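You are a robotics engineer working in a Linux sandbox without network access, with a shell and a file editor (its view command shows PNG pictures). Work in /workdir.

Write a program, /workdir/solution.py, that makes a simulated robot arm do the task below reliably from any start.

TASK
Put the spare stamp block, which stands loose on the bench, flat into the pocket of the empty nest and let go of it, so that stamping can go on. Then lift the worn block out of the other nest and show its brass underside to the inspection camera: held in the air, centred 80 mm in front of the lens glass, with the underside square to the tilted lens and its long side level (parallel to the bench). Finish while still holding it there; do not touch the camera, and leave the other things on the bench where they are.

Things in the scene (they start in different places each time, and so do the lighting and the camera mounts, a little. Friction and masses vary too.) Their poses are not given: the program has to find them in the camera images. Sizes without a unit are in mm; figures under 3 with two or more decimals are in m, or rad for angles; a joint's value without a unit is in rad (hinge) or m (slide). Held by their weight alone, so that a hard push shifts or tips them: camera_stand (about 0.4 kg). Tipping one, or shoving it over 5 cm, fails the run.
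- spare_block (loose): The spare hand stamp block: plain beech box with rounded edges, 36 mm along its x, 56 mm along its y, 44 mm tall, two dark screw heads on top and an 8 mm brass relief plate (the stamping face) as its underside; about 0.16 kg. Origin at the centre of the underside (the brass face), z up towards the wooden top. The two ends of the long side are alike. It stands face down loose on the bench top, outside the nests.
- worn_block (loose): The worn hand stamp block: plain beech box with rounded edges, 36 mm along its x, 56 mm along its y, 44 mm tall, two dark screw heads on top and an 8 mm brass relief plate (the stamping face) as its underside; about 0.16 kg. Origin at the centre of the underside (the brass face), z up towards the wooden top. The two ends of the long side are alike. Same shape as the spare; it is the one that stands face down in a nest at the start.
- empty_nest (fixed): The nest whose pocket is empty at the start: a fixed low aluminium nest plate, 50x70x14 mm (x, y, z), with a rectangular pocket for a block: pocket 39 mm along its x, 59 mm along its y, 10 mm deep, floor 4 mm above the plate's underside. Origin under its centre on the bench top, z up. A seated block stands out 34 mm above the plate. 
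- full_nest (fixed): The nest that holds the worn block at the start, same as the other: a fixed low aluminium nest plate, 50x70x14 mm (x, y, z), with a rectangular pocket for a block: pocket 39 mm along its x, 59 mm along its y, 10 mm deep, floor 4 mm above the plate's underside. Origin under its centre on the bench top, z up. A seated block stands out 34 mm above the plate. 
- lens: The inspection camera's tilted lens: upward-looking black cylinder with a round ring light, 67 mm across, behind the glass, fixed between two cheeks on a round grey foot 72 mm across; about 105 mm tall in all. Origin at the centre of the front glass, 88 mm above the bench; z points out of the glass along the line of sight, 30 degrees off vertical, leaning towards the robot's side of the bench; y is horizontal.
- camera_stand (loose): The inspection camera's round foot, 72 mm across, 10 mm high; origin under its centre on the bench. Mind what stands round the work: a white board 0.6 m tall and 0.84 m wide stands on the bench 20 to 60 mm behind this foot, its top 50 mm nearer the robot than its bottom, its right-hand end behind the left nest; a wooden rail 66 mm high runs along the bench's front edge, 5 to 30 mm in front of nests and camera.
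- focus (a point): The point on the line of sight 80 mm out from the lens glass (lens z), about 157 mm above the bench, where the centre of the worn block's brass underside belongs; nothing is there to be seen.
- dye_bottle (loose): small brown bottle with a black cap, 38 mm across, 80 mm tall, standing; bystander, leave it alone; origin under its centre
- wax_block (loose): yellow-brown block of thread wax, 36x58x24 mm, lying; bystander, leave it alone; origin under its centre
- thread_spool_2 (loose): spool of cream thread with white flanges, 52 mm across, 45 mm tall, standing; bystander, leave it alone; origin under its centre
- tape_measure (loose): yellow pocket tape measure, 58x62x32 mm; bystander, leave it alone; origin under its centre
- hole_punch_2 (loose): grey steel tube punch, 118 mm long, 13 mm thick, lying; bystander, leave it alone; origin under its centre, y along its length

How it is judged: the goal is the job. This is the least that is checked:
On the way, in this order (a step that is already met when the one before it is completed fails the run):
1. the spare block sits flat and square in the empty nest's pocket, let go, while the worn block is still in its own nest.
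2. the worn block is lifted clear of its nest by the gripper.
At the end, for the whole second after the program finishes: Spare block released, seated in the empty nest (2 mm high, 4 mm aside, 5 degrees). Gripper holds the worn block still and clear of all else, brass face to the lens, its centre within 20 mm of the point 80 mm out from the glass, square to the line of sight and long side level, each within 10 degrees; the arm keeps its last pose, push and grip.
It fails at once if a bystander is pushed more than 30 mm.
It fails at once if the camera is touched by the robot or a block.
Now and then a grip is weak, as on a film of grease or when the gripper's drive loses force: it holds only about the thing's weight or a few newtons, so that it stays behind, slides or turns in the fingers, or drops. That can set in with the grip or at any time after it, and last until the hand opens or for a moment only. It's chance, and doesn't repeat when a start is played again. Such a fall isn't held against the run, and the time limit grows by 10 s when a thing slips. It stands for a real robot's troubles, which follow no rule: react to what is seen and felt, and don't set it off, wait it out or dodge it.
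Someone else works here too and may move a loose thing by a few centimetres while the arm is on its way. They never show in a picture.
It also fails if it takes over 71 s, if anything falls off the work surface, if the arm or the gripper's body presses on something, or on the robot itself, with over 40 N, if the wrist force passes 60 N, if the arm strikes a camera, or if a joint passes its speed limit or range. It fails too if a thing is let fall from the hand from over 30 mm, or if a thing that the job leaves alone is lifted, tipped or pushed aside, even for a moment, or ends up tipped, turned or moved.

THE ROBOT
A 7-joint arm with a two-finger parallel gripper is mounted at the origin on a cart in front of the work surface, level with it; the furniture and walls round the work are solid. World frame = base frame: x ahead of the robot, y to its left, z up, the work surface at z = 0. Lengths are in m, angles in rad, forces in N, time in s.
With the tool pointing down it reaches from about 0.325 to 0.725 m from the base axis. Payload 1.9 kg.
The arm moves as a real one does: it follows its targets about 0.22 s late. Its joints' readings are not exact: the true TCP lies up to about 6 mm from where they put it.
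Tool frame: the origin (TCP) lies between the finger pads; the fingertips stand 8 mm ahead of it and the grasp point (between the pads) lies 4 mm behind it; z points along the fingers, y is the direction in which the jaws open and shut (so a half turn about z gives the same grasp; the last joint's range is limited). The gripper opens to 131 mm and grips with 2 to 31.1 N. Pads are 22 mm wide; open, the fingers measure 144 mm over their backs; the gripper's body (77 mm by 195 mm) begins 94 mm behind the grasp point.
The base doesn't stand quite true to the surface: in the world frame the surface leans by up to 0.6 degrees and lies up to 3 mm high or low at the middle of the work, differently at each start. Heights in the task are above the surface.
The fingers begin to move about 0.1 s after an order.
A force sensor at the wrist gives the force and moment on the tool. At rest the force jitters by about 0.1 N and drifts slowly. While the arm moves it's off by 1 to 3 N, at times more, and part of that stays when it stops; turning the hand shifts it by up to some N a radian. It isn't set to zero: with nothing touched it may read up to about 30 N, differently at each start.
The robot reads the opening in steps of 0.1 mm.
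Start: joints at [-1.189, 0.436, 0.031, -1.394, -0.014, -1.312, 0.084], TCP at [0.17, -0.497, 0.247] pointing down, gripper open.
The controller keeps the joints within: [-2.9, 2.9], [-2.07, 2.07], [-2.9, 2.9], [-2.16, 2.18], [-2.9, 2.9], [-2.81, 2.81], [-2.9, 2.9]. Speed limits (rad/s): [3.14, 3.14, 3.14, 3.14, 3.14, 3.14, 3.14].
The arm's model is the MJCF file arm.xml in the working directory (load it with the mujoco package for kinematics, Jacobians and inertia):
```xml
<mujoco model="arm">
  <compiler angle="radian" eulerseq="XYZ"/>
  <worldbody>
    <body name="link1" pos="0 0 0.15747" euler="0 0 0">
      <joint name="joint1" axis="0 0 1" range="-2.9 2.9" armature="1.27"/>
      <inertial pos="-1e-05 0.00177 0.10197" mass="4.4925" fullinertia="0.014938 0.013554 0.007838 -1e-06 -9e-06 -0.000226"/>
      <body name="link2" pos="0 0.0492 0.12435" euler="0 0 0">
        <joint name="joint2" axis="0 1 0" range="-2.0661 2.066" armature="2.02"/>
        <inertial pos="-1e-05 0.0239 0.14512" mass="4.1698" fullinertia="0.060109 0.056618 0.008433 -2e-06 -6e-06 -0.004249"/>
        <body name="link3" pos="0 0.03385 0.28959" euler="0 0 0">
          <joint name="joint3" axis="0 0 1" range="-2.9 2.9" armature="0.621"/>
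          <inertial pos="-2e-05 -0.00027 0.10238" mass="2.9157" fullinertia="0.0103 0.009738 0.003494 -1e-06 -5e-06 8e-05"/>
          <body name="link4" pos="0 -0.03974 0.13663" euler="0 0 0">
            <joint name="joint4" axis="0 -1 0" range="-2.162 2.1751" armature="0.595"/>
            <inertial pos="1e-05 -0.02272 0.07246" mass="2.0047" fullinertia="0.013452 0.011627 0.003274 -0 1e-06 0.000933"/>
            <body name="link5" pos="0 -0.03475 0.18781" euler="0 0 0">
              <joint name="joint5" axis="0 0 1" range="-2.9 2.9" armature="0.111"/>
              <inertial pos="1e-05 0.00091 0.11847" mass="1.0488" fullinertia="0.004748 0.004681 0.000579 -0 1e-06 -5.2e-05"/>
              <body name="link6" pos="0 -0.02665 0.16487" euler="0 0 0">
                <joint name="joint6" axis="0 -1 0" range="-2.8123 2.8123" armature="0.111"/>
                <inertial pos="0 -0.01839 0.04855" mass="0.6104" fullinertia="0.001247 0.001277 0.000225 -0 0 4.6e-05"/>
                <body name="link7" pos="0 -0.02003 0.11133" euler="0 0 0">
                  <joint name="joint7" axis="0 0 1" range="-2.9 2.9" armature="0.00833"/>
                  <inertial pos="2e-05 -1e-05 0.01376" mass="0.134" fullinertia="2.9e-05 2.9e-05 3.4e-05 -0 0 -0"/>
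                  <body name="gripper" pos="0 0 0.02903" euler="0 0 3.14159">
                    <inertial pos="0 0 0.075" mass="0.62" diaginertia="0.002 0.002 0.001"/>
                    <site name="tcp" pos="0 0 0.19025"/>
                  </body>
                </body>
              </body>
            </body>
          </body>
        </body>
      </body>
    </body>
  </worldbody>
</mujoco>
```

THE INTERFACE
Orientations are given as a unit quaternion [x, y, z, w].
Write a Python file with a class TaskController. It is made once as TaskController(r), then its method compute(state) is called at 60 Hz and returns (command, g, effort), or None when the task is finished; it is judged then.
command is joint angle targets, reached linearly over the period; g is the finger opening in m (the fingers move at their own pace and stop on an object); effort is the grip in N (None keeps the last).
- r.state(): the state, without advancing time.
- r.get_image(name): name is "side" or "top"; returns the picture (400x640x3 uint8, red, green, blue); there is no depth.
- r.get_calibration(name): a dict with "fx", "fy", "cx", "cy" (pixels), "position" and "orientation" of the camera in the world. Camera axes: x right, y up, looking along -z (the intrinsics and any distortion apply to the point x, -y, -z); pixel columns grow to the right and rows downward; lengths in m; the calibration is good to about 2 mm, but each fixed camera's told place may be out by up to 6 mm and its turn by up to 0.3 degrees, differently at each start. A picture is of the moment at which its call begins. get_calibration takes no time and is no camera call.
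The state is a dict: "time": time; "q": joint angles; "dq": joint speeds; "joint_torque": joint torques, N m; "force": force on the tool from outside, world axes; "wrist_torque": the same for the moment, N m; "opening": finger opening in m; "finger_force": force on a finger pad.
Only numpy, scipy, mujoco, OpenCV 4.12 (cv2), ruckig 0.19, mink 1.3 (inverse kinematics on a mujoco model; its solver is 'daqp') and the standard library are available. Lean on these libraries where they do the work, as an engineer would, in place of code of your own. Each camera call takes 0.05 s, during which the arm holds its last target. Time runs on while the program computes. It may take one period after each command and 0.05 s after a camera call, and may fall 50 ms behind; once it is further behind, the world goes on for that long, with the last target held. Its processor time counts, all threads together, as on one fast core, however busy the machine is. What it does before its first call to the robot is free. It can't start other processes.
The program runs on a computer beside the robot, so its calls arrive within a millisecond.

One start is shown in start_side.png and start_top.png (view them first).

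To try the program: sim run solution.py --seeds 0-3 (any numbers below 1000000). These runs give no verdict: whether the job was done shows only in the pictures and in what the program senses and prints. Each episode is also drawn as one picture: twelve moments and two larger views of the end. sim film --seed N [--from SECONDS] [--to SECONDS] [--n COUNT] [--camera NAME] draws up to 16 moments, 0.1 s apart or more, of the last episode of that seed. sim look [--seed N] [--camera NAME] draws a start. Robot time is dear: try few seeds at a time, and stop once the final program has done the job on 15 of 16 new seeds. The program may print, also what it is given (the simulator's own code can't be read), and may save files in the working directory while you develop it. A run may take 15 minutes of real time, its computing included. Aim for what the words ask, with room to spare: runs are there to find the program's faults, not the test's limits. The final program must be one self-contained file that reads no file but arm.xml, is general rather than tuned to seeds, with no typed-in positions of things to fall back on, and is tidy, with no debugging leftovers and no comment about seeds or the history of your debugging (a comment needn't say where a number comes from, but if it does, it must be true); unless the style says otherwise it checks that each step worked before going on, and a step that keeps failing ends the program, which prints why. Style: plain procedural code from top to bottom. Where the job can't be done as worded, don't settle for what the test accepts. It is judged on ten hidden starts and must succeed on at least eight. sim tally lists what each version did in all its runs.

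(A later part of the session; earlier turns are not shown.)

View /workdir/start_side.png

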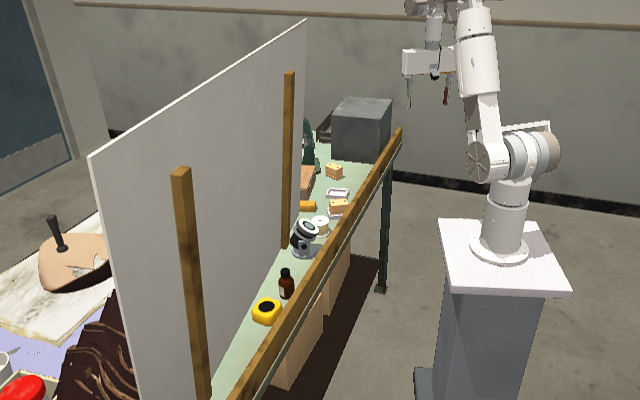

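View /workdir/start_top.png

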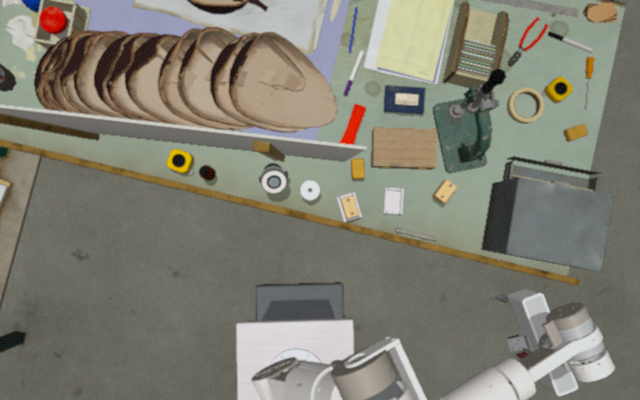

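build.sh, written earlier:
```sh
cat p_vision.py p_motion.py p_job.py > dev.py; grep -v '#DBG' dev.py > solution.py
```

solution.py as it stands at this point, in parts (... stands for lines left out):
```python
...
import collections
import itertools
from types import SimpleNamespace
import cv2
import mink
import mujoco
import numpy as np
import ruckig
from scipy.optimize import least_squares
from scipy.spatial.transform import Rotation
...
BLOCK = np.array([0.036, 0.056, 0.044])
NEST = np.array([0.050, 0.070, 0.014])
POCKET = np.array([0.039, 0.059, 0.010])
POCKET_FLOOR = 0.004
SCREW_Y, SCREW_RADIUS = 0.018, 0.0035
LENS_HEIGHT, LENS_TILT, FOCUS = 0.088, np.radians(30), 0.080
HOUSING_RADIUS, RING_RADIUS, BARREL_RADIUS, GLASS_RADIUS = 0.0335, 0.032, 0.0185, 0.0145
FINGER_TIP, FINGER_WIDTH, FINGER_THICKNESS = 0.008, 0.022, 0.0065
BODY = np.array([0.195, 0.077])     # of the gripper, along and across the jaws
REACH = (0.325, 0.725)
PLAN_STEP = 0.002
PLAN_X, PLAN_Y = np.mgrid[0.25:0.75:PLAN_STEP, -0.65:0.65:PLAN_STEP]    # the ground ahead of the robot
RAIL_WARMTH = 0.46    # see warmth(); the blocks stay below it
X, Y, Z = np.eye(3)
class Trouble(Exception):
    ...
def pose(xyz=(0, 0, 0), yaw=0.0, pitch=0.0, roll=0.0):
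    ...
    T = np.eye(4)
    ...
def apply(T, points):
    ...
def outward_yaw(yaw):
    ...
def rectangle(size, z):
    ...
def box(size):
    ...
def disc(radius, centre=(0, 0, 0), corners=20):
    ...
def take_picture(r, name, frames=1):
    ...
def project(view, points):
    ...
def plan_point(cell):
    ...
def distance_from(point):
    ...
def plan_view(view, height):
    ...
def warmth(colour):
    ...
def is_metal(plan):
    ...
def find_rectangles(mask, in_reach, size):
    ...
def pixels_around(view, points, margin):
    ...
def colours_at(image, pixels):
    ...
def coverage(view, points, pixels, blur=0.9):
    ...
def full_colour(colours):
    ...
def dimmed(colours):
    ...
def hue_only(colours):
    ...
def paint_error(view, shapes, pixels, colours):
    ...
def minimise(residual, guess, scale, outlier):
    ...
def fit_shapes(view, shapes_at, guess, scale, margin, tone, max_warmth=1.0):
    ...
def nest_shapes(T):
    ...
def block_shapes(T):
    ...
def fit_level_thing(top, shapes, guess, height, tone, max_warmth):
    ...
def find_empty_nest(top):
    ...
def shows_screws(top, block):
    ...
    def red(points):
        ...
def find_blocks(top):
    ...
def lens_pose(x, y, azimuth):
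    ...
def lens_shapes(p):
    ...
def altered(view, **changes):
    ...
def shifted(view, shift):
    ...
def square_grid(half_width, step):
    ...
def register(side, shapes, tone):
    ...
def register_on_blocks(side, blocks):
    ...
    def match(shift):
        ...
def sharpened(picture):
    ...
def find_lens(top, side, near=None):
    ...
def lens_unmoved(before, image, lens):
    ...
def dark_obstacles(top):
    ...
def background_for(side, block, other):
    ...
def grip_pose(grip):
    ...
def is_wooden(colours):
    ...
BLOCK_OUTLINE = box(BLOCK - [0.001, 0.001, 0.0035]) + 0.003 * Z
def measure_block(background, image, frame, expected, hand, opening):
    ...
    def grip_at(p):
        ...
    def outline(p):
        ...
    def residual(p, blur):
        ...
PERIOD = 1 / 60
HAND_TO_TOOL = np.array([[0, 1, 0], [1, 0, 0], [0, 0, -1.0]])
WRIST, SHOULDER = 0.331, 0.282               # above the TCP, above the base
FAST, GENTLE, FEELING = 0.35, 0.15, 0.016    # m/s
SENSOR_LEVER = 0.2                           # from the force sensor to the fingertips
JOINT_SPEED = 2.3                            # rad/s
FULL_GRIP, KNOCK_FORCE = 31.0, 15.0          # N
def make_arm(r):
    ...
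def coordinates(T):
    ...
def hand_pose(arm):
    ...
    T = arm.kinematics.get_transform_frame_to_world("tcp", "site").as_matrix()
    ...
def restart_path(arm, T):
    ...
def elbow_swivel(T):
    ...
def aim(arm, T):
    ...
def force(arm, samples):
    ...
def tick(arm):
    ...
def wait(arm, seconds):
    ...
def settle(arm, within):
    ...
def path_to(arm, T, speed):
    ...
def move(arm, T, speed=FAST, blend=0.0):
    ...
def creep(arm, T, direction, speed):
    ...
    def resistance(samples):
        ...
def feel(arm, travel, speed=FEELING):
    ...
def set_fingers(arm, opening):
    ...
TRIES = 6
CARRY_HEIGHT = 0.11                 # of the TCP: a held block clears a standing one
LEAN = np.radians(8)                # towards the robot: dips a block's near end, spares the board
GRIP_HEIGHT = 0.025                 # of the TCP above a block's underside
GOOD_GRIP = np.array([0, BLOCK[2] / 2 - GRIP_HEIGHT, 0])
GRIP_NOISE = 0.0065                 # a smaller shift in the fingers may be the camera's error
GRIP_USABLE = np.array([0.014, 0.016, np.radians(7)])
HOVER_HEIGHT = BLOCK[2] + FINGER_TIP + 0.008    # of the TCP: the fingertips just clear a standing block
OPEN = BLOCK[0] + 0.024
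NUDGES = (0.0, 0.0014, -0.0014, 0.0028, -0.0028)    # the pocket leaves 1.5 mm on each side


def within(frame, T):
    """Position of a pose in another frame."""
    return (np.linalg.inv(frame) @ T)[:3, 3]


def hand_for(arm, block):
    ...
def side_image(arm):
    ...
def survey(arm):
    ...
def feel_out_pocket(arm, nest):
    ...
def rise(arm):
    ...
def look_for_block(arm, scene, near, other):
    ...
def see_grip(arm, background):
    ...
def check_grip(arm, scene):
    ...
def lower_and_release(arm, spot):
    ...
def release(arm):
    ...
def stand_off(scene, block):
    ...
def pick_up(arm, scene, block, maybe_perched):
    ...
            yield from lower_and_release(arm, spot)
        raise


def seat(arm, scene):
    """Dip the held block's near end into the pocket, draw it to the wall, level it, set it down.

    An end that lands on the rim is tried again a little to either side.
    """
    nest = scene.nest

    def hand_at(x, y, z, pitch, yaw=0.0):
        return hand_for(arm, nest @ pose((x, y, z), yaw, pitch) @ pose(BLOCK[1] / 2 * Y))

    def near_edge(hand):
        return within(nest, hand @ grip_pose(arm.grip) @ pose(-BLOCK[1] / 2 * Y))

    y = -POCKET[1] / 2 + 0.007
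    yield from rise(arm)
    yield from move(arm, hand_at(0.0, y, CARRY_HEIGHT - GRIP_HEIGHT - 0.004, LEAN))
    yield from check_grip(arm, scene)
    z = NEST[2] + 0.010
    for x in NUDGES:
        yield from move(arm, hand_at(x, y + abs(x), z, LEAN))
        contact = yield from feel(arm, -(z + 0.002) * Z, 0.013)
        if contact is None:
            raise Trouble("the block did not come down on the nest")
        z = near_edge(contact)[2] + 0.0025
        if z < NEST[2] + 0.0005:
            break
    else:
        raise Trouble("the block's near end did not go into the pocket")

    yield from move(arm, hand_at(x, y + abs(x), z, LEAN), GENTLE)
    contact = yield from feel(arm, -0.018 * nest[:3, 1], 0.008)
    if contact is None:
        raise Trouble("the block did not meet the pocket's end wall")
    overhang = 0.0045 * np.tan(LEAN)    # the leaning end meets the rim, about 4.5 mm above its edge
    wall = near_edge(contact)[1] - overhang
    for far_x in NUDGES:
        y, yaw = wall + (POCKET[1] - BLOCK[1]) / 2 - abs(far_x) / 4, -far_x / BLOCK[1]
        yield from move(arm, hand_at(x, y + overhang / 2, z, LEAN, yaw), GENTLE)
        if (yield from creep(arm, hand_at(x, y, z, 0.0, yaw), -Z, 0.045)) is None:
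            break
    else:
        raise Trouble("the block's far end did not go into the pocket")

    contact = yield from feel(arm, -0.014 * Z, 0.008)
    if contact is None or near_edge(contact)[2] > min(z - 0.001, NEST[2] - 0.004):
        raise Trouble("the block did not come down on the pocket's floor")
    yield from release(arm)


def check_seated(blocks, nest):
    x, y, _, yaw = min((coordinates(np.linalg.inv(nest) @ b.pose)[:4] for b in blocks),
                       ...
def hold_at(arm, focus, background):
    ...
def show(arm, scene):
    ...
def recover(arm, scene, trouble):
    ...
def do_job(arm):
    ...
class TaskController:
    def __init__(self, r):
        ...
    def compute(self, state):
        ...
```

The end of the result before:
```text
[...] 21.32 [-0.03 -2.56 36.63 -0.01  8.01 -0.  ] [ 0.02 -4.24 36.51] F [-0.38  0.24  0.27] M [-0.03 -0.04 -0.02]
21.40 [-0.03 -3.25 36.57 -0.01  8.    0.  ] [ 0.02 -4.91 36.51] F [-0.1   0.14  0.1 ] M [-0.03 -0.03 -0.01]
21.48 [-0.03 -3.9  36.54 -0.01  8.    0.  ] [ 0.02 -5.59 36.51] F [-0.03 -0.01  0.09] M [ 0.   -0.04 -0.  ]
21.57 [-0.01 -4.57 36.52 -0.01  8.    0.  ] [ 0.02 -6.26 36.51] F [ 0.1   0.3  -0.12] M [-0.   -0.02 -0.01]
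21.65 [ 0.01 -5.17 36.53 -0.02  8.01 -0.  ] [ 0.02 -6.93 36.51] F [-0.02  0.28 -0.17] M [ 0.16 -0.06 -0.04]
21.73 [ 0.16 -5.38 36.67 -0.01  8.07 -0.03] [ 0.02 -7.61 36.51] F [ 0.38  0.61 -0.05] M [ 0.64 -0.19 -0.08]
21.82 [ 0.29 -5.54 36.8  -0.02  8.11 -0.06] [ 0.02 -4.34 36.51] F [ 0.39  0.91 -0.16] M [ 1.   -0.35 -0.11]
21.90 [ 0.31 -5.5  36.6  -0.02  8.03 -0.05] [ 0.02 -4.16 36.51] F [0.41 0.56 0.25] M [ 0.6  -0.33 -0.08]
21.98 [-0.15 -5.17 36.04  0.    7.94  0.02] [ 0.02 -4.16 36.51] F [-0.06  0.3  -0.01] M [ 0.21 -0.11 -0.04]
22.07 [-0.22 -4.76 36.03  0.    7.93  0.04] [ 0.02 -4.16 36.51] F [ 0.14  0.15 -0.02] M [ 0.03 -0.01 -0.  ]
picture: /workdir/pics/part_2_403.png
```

```bash
cd /workdir && cat > n2.py <<'E'
import pickle,sys
from dev import *
out=[]
for f in sys.argv[1:]:
  DB,LOG=pickle.load(open(f,'rb'))
  top=altered(DB[0]['top'],image=DB[0]['top'].image.astype(np.float32))
  N=find_empty_nest(top); print(top.position)
  y,x=np.mgrid[.06:-.1:-.00025,-.08:.08:.00025]
  px=project(top,apply(N,np.dstack([x,y,x*0+.066]))).astype(np.float32)
  im=cv2.remap(top.image,px[...,0],px[...,1],cv2.INTER_CUBIC).clip(0,255).astype(np.uint8)
  for s in (NEST,POCKET):
    p=rectangle(s,0); cv2.polylines(im,[np.c_[(p[:,0]+.08)*4000,(.06-p[:,1])*4000].astype(np.int32)],True,(255,0,0))
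  out.append(im)
cv2.imwrite('a.png',np.hstack(out)[...,::-1])
E
python n2.py log/r1799223647078.pkl log/r1799223612503.pkl
```

View /workdir/a.png

View /workdir/pics/part_2_403.png

```text
nest misfit 0.11
[ 0.42526876 -0.07690953  1.45304575]
nest misfit 0.14
[ 0.40587522 -0.03963464  1.45495509]
```

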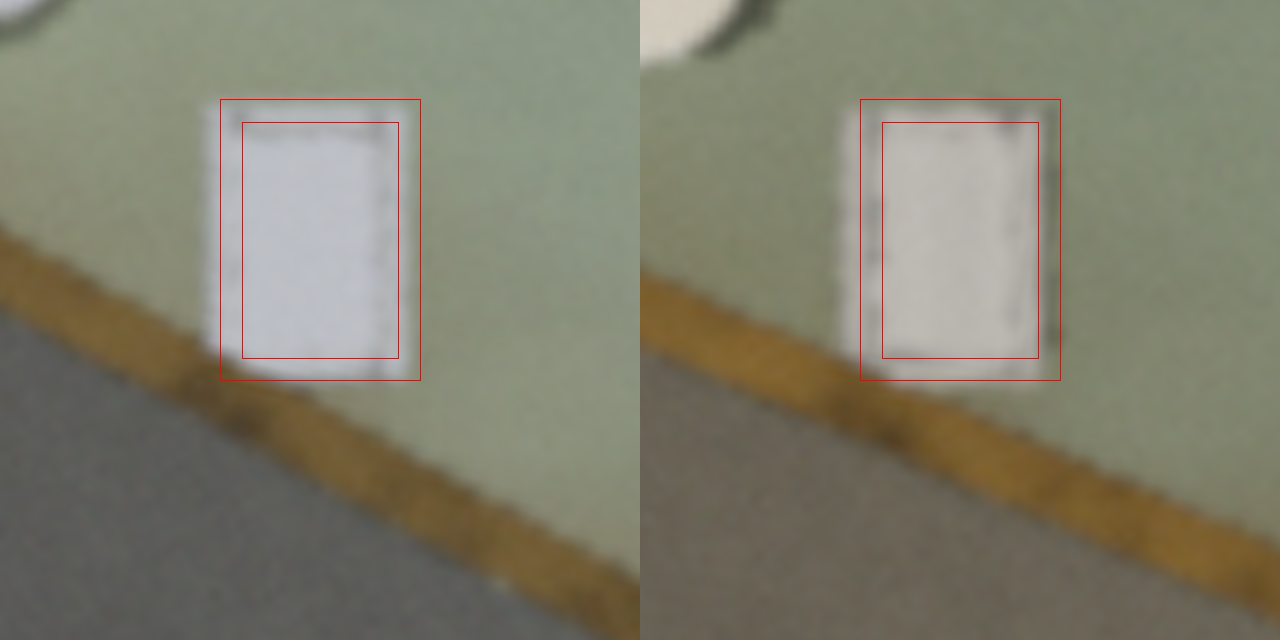

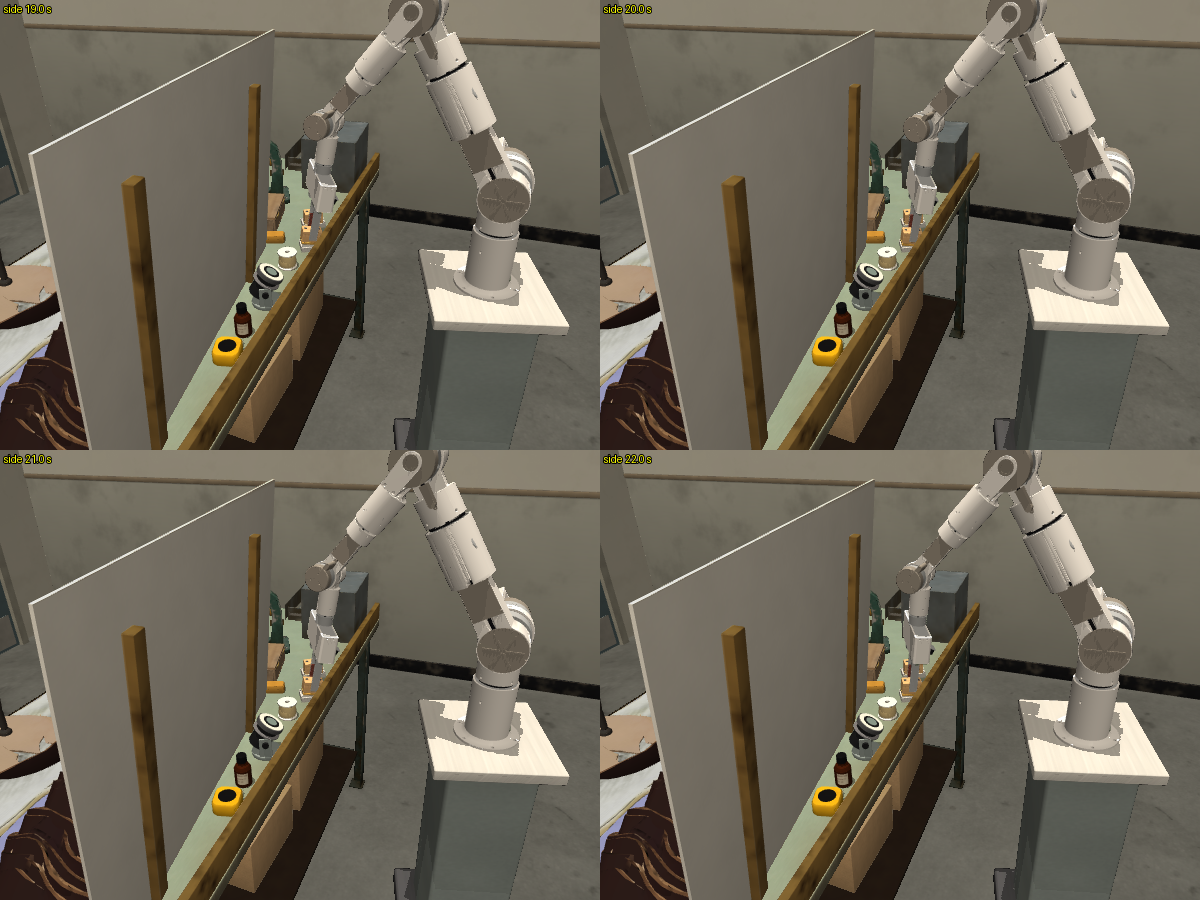

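```bash
cd /workdir && python - <<'E'
s=open('p_job.py').read()
a=s.index("    z = NEST[2] + 0.010\n    for x in NUDGES"); b=s.index("    contact = yield from feel(arm, -0.014 * Z, 0.008)")
s=s[:a]+'''    z = NEST[2] + 0.010
    for x in NUDGES:
        y += abs(x)
        yield from move(arm, hand_at(x, y, z, LEAN))
        contact = yield from feel(arm, -(z + 0.002) * Z, 0.013)
        print('%.1f dip'%arm.state['time'],contact is not None and near_edge(contact)*1e3) #DBG
        if contact is None:
            raise Trouble("the block did not come down on the nest")
        z = near_edge(contact)[2]
        if z < NEST[2] - 0.002:
            break
        z += 0.003
    else:
        raise Trouble("the block's near end did not go into the pocket")

    rim = z + (POCKET[1] / 2 - y) * np.tan(LEAN)    # the underside now rests on the far rim
    # The leaning block's top can meet the rail before its end meets the wall, so retries lean less.
    for lean, far_x in [(LEAN, 0.0)] + [(LEAN / 2, nudge) for nudge in NUDGES]:
        depth, yaw = 0.6 * BLOCK[1] * np.tan(lean), -far_x / BLOCK[1]
        z, overhang = rim - depth, depth * np.tan(lean)
        yield from move(arm, hand_at(x, y, z, lean, yaw), GENTLE)
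        contact = yield from feel(arm, -0.018 * nest[:3, 1], 0.008)
        print('%.1f wall'%arm.state['time'],contact is not None and near_edge(contact)*1e3) #DBG
        if contact is None:
            raise Trouble("the block did not meet the pocket's end wall")
        y = near_edge(contact)[1] - overhang + END_GAP
        yield from move(arm, hand_at(x, y + overhang / 2, z, lean, yaw), GENTLE)
        if (yield from creep(arm, hand_at(x, y, z, 0.0, yaw), -Z, 0.045)) is None:
            break
        y += END_GAP
    else:
        raise Trouble("the block's far end did not go into the pocket")

'''+s[b:]
s=s.replace("NUDGES = (0.0, 0.0014, -0.0014, 0.0028, -0.0028)    # the pocket leaves 1.5 mm on each side\n","NUDGES = (0.0, 0.0015, -0.0015)     # sideways, for a block's end that lands on the pocket's rim\nEND_GAP = 0.0012                    # between a block and the pocket's near wall, of 3 mm play\n")
open('p_job.py','w').write(s)
E
sh build.sh; awk 'length>112' solution.py
# injection builds: sideways error at the pocket, and a yaw error
sed 's/^    nest = scene.nest$/    nest = scene.nest @ pose((0.0024, 0, 0))/' dev.py > inj_x.py
sed 's/^    nest = scene.nest$/    nest = scene.nest @ pose((-0.0011, 0, 0), 0.04)/' dev.py > inj_y.py
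sim run dev.py --seeds 403 | grep -v meas; sim run inj_x.py --seeds 405 | grep -v meas; sim run inj_y.py --seeds 405 | grep -v meas
```

```text
seed 403: ran (38.13 s, 1.24 s of it while the program computed)
  peaks (forces smoothed over 0.04 s; joint_speed as a share of its limit): {'wrist_N': 9.01, 'joint_speed': 0.63}; upsets: ['spare_block was moved 28 mm at 1.9 s']
  printed:
    nest misfit 0.11
    lens 0.87 [0.53 0.11 0.12] [0.53 0.11 0.15] [6.74 8.84]
    8.1 offset [-4.13  6.98 -2.78]
    10.2 look [ 457.  -292.2    4.   -75.5] [ 493.5 -406.5    0.  -129.1] 0.08 0.06
    shift 0.000
    19.6 dip [ -0.03 -22.43   7.21]
    21.0 wall [  0.41 -26.3   10.01]
    23.6 wall [  0.19 -29.06  12.3 ]
    26.1 floor [  0.07 -28.04   5.01]
    28.1 look [ 457.  -292.2    4.   -75.4] [ 451.3 -156.2    4.   -76.8] 0.08 0.22
    The spare block is seen 1.0 mm and 0.3 deg from the middle of its nest.
    shift 0.000
    lens 0.87 [0.53 0.11 0.1 ] [0.53 0.11 0.15] [5.97 8.75]
    36.7 final err [ 0.08 -0.09  0.25] [ 0.96  0.37 -0.68 -2.02  0.34 -0.33  1.52] grip [0. 0. 0.]
    The worn block is seen 0.4 mm and 0.4 deg off its aim.
      lens corr 0.9999006682631995
    Done: the spare block is seated and the worn block is held at the focus.
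    log/r1799223798856.pkl min grip 30.909669399261475
seed 403 drawn, picture: /workdir/pics/film_110_403.png
1 run
seed 405: ran (37.69 s, 1.16 s of it while the program computed)
  peaks (forces smoothed over 0.04 s; joint_speed as a share of its limit): {'wrist_N': 7.14, 'joint_speed': 0.41}
  printed:
    nest misfit 0.20
    lens 0.79 [ 0.52  0.04 -0.4 ] [ 0.52  0.03 -0.49] [-23.19 -27.9 ]
    7.7 offset [-3.22 12.3  -4.36]
    9.7 look [ 455.7 -292.9    4.   -75.7] [ 455.2 -436.4    0.  -120. ] 0.07 0.03
    shift 0.000
    18.4 dip [  0.05 -22.34  13.79]
    19.6 dip [  2.   -20.28  14.04]
    21.2 dip [ -1.54 -19.38   7.64]
    23.5 wall [ -1.43 -30.34   9.94]
    26.1 floor [ -1.49 -29.69   4.77]
    28.1 look [ 459.4 -180.4    4.   -89.5] [ 455.8 -292.9    4.   -75.9] 0.05 0.1
    The spare block is seen 0.9 mm and 0.4 deg from the middle of its nest.
    shift 0.000
    lens 0.8 [ 0.52  0.04 -0.4 ] [ 0.52  0.03 -0.49] [-23.13 -27.93]
    36.2 final err [ 0.14 -0.23  0.  ] [ 0.91  0.34 -0.48 -2.1  -0.58 -0.48 -0.16] grip [0. 0. 0.]
    The worn block is seen 2.0 mm and 3.4 deg off its aim.
      lens corr 0.999970285656927
    Done: the spare block is seated and the worn block is held at the focus.
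    log/r1799223856299.pkl min grip 30.925914645195007
seed 405 drawn, picture: /workdir/pics/film_111_405.png
1 run
seed 405: ran (34.91 s, 1.09 s of it while the program computed)
  peaks (forces smoothed over 0.04 s; joint_speed as a share of its limit): {'wrist_N': 7.12, 'joint_speed': 0.41}
  printed:
    nest misfit 0.20
    lens 0.79 [ 0.52  0.04 -0.4 ] [ 0.52  0.03 -0.49] [-23.19 -27.9 ]
    7.7 offset [-3.22 12.3  -4.36]
    9.6 look [ 455.7 -292.9    4.   -75.7] [ 455.2 -436.4    0.  -120. ] 0.07 0.03
    shift 0.000
    18.9 dip [  0.5  -22.35   7.23]
    20.8 wall [ -0.21 -29.94   9.85]
    23.3 floor [  0.56 -29.29   4.75]
    25.3 look [ 459.4 -179.1    4.   -87.6] [ 455.9 -292.9    4.   -75.9] 0.09 0.09
    The spare block is seen 1.6 mm and 1.5 deg from the middle of its nest.
    shift 0.000
    lens 0.8 [ 0.52  0.04 -0.4 ] [ 0.52  0.03 -0.49] [-23.1  -27.92]
    33.5 final err [ 0.14 -0.23 -0.  ] [ 0.91  0.34 -0.48 -2.1  -0.58 -0.48 -0.17] grip [0. 0. 0.]
    The worn block is seen 2.0 mm and 3.4 deg off its aim.
      lens corr 0.9999693436199839
    Done: the spare block is seated and the worn block is held at the focus.
    log/r1799223912031.pkl min grip 30.92621147632599
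seed 405 drawn, picture: /workdir/pics/film_112_405.png
1 run
```

```bash
cd /workdir && sed -i 's/    An end that lands on the rim is tried again a little to either side./    An end that lands on the rim is tried again, if need be a little to either side./' p_job.py && sh build.sh && grep -c DBG solution.py; sim run solution.py --seeds 500-507 | grep -v -E "drawn|printed"
```

```text
0
seed 500: ran (41.23 s, 1.23 s of it while the program computed)
  peaks (forces smoothed over 0.04 s; joint_speed as a share of its limit): {'wrist_N': 7.49, 'joint_speed': 0.47}; upsets: ['spare_block was moved 22 mm at 8.7 s']
    The spare block is seen 0.7 mm and 0.4 deg from the middle of its nest.
    29.5 s: the block slipped out of the fingers
    The worn block is seen 0.6 mm and 4.2 deg off its aim.
    Done: the spare block is seated and the worn block is held at the focus.
seed 501: ran (35.42 s, 1.02 s of it while the program computed)
  peaks (forces smoothed over 0.04 s; joint_speed as a share of its limit): {'wrist_N': 7.12, 'joint_speed': 0.41}
    The spare block is seen 0.9 mm and 0.4 deg from the middle of its nest.
    The worn block is seen 1.3 mm and 0.3 deg off its aim.
    Done: the spare block is seated and the worn block is held at the focus.
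seed 502: ran (35.58 s, 0.94 s of it while the program computed)
  peaks (forces smoothed over 0.04 s; joint_speed as a share of its limit): {'wrist_N': 8.28, 'joint_speed': 0.49}; upsets: ['spare_block was moved 20 mm at 1.5 s']
    The spare block is seen 0.9 mm and 0.3 deg from the middle of its nest.
    The worn block is seen 1.4 mm and 1.6 deg off its aim.
    Done: the spare block is seated and the worn block is held at the focus.
seed 503: ran (35.93 s, 1.07 s of it while the program computed)
  peaks (forces smoothed over 0.04 s; joint_speed as a share of its limit): {'wrist_N': 9.79, 'joint_speed': 0.36}
    The spare block is seen 1.1 mm and 0.0 deg from the middle of its nest.
    The worn block is seen 3.0 mm and 2.3 deg off its aim.
    Done: the spare block is seated and the worn block is held at the focus.
seed 504: ran (35.97 s, 0.92 s of it while the program computed)
  peaks (forces smoothed over 0.04 s; joint_speed as a share of its limit): {'wrist_N': 7.48, 'joint_speed': 0.29}
    The spare block is seen 0.6 mm and 0.2 deg from the middle of its nest.
    The worn block is seen 0.3 mm and 3.5 deg off its aim.
    Done: the spare block is seated and the worn block is held at the focus.
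seed 505: ran (35.75 s, 0.93 s of it while the program computed)
  peaks (forces smoothed over 0.04 s; joint_speed as a share of its limit): {'wrist_N': 7.62, 'joint_speed': 0.39}
    The spare block is seen 1.1 mm and 0.3 deg from the middle of its nest.
    The worn block is seen 1.4 mm and 2.9 deg off its aim.
    Done: the spare block is seated and the worn block is held at the focus.
seed 506: ran (42.9 s, 1.58 s of it while the program computed)
  peaks (forces smoothed over 0.04 s; joint_speed as a share of its limit): {'wrist_N': 8.4, 'joint_speed': 0.43}; upsets: ['spare_block was moved 34 mm at 1.8 s']
    The spare block is seen 0.8 mm and 0.5 deg from the middle of its nest.
    31.3 s: the fingers have lost their force
    The worn block is seen 0.7 mm and 5.4 deg off its aim.
    Done: the spare block is seated and the worn block is held at the focus.
seed 507: ran (35.92 s, 1.07 s of it while the program computed)
  peaks (forces smoothed over 0.04 s; joint_speed as a share of its limit): {'wrist_N': 6.97, 'joint_speed': 0.57}
    The spare block is seen 1.6 mm and 0.2 deg from the middle of its nest.
    The worn block is seen 2.8 mm and 0.1 deg off its aim.
    Done: the spare block is seated and the worn block is held at the focus.
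8 run
```

```bash
cd /workdir && sim run solution.py --seeds 508-515 | grep -v -E "printed"; sim tally solution.py | tail -4
```

```text
seed 508: ran (36.33 s, 1.21 s of it while the program computed)
  peaks (forces smoothed over 0.04 s; joint_speed as a share of its limit): {'wrist_N': 8.57, 'joint_speed': 0.44}; upsets: ['spare_block was moved 34 mm at 10.6 s']
    The spare block is seen 0.7 mm and 0.1 deg from the middle of its nest.
    The worn block is seen 1.4 mm and 0.3 deg off its aim.
    Done: the spare block is seated and the worn block is held at the focus.
seed 509: ran (36.05 s, 1.08 s of it while the program computed)
  peaks (forces smoothed over 0.04 s; joint_speed as a share of its limit): {'wrist_N': 9.03, 'joint_speed': 0.49}
    The spare block is seen 0.2 mm and 0.4 deg from the middle of its nest.
    The worn block is seen 3.3 mm and 0.6 deg off its aim.
    Done: the spare block is seated and the worn block is held at the focus.
seed 510: ran (36.41 s, 1.27 s of it while the program computed)
  peaks (forces smoothed over 0.04 s; joint_speed as a share of its limit): {'wrist_N': 7.06, 'joint_speed': 0.6}
    The spare block is seen 1.4 mm and 0.1 deg from the middle of its nest.
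    The worn block is seen 2.7 mm and 4.3 deg off its aim.
    Done: the spare block is seated and the worn block is held at the focus.
seed 511: ran (33.73 s, 1.08 s of it while the program computed)
  peaks (forces smoothed over 0.04 s; joint_speed as a share of its limit): {'wrist_N': 6.88, 'joint_speed': 0.39}
    The spare block is seen 0.5 mm and 0.2 deg from the middle of its nest.
    The worn block is seen 2.9 mm and 3.1 deg off its aim.
    Done: the spare block is seated and the worn block is held at the focus.
seed 512: ran (34.97 s, 0.98 s of it while the program computed)
  peaks (forces smoothed over 0.04 s; joint_speed as a share of its limit): {'wrist_N': 6.26, 'joint_speed': 0.56}
    The spare block is seen 0.5 mm and 0.6 deg from the middle of its nest.
    The worn block is seen 1.3 mm and 3.1 deg off its aim.
    Done: the spare block is seated and the worn block is held at the focus.
seed 513: ran (35.99 s, 1.07 s of it while the program computed)
  peaks (forces smoothed over 0.04 s; joint_speed as a share of its limit): {'wrist_N': 8.59, 'joint_speed': 0.58}; upsets: ['spare_block was moved 31 mm at 1.8 s']
    The spare block is seen 0.3 mm and 0.4 deg from the middle of its nest.
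    The worn block is seen 2.7 mm and 0.5 deg off its aim.
    Done: the spare block is seated and the worn block is held at the focus.
seed 514: ran (34.36 s, 1.16 s of it while the program computed)
  peaks (forces smoothed over 0.04 s; joint_speed as a share of its limit): {'wrist_N': 7.65, 'joint_speed': 0.34}
    The spare block is seen 0.7 mm and 0.5 deg from the middle of its nest.
    The worn block is seen 0.7 mm and 2.3 deg off its aim.
    Done: the spare block is seated and the worn block is held at the focus.
seed 515: ran (34.39 s, 0.96 s of it while the program computed)
  peaks (forces smoothed over 0.04 s; joint_speed as a share of its limit): {'wrist_N': 7.78, 'joint_speed': 0.47}
    The spare block is seen 0.9 mm and 0.1 deg from the middle of its nest.
    The worn block is seen 2.4 mm and 0.9 deg off its aim.
    Done: the spare block is seated and the worn block is held at the focus.
seed 508 drawn, picture: /workdir/pics/film_128_508.png
seed 509 drawn, picture: /workdir/pics/film_128_509.png
seed 510 drawn, picture: /workdir/pics/film_128_510.png
seed 511 drawn, picture: /workdir/pics/film_128_511.png
seed 512 drawn, picture: /workdir/pics/film_128_512.png
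seed 513 drawn, picture: /workdir/pics/film_128_513.png
seed 514 drawn, picture: /workdir/pics/film_128_514.png
seed 515 drawn, picture: /workdir/pics/film_128_515.png
8 run
version 25, dev.py: 1 runs, on seeds 403; peak wrist force 9 N, highest fall 0 mm, largest shift of a thing to be left alone 0 mm
version 26, inj_x.py: 1 runs, on seeds 405; peak wrist force 7 N, highest fall 0 mm, largest shift of a thing to be left alone 0 mm
version 27, inj_y.py: 1 runs, on seeds 405; peak wrist force 7 N, highest fall 0 mm, largest shift of a thing to be left alone 0 mm
version 28, solution.py as it stands: 16 runs, on seeds 500-515; peak wrist force 10 N, highest fall 0 mm, largest shift of a thing to be left alone 0 mm
```

View /workdir/pics/film_128_510.png

```bash
cd /workdir && ls pics/*_506.png; sim tally solution.py | cut -c1-230; grep -n -i -E "seed|debug|DBG|pickle|open\(" solution.py; python -m pyflakes solution.py 2>&1 | head
```

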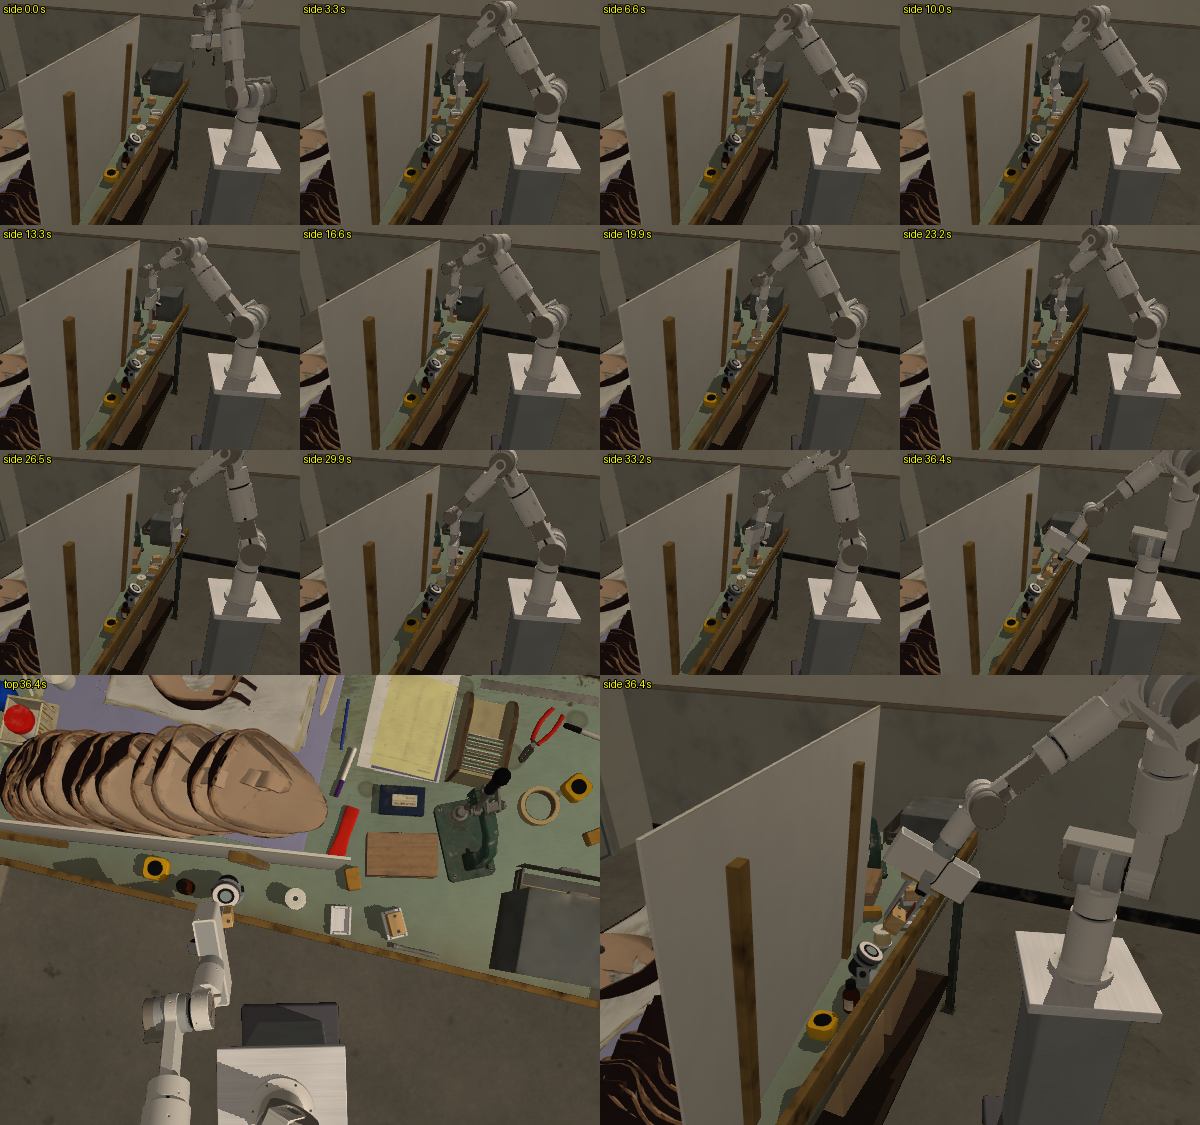

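```text
pics/film_120_506.png
versions 1-16: 62 runs
version 17, inj_w.py: 2 runs, on seeds 24,112; peak wrist force 9 N, highest fall 0 mm, largest shift of a thing to be left alone 0 mm
version 18, solution.py: 16 runs, on seeds 200-215; peak wrist force 9 N, highest fall 0 mm, largest shift of a thing to be left alone 0 mm
version 19, dev1.py: 4 runs, on seeds 208-210,214; peak wrist force 9 N, highest fall 0 mm, largest shift of a thing to be left alone 0 mm
version 20, dev.py: 4 runs, on seeds 208-210,214; peak wrist force 9 N, highest fall 0 mm, largest shift of a thing to be left alone 0 mm
version 21, solution.py: 8 runs, on seeds 300-307; peak wrist force 8 N, highest fall 0 mm, largest shift of a thing to be left alone 0 mm
version 22, solution.py: 9 runs, on seeds 307,400-407; peak wrist force 18 N, highest fall 0 mm, largest shift of a thing to be left alone 0 mm
version 23, dev.py: 2 runs, on seeds 402-403; peak wrist force 17 N, highest fall 0 mm, largest shift of a thing to be left alone 0 mm
version 24, dev.py: 2 runs, on seeds 402-403; peak wrist force 9 N, highest fall 0 mm, largest shift of a thing to be left alone 0 mm
version 25, dev.py: 1 runs, on seeds 403; peak wrist force 9 N, highest fall 0 mm, largest shift of a thing to be left alone 0 mm
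version 26, inj_x.py: 1 runs, on seeds 405; peak wrist force 7 N, highest fall 0 mm, largest shift of a thing to be left alone 0 mm
version 27, inj_y.py: 1 runs, on seeds 405; peak wrist force 7 N, highest fall 0 mm, largest shift of a thing to be left alone 0 mm
version 28, solution.py as it stands: 16 runs, on seeds 500-515; peak wrist force 10 N, highest fall 0 mm, largest shift of a thing to be left alone 0 mm
```

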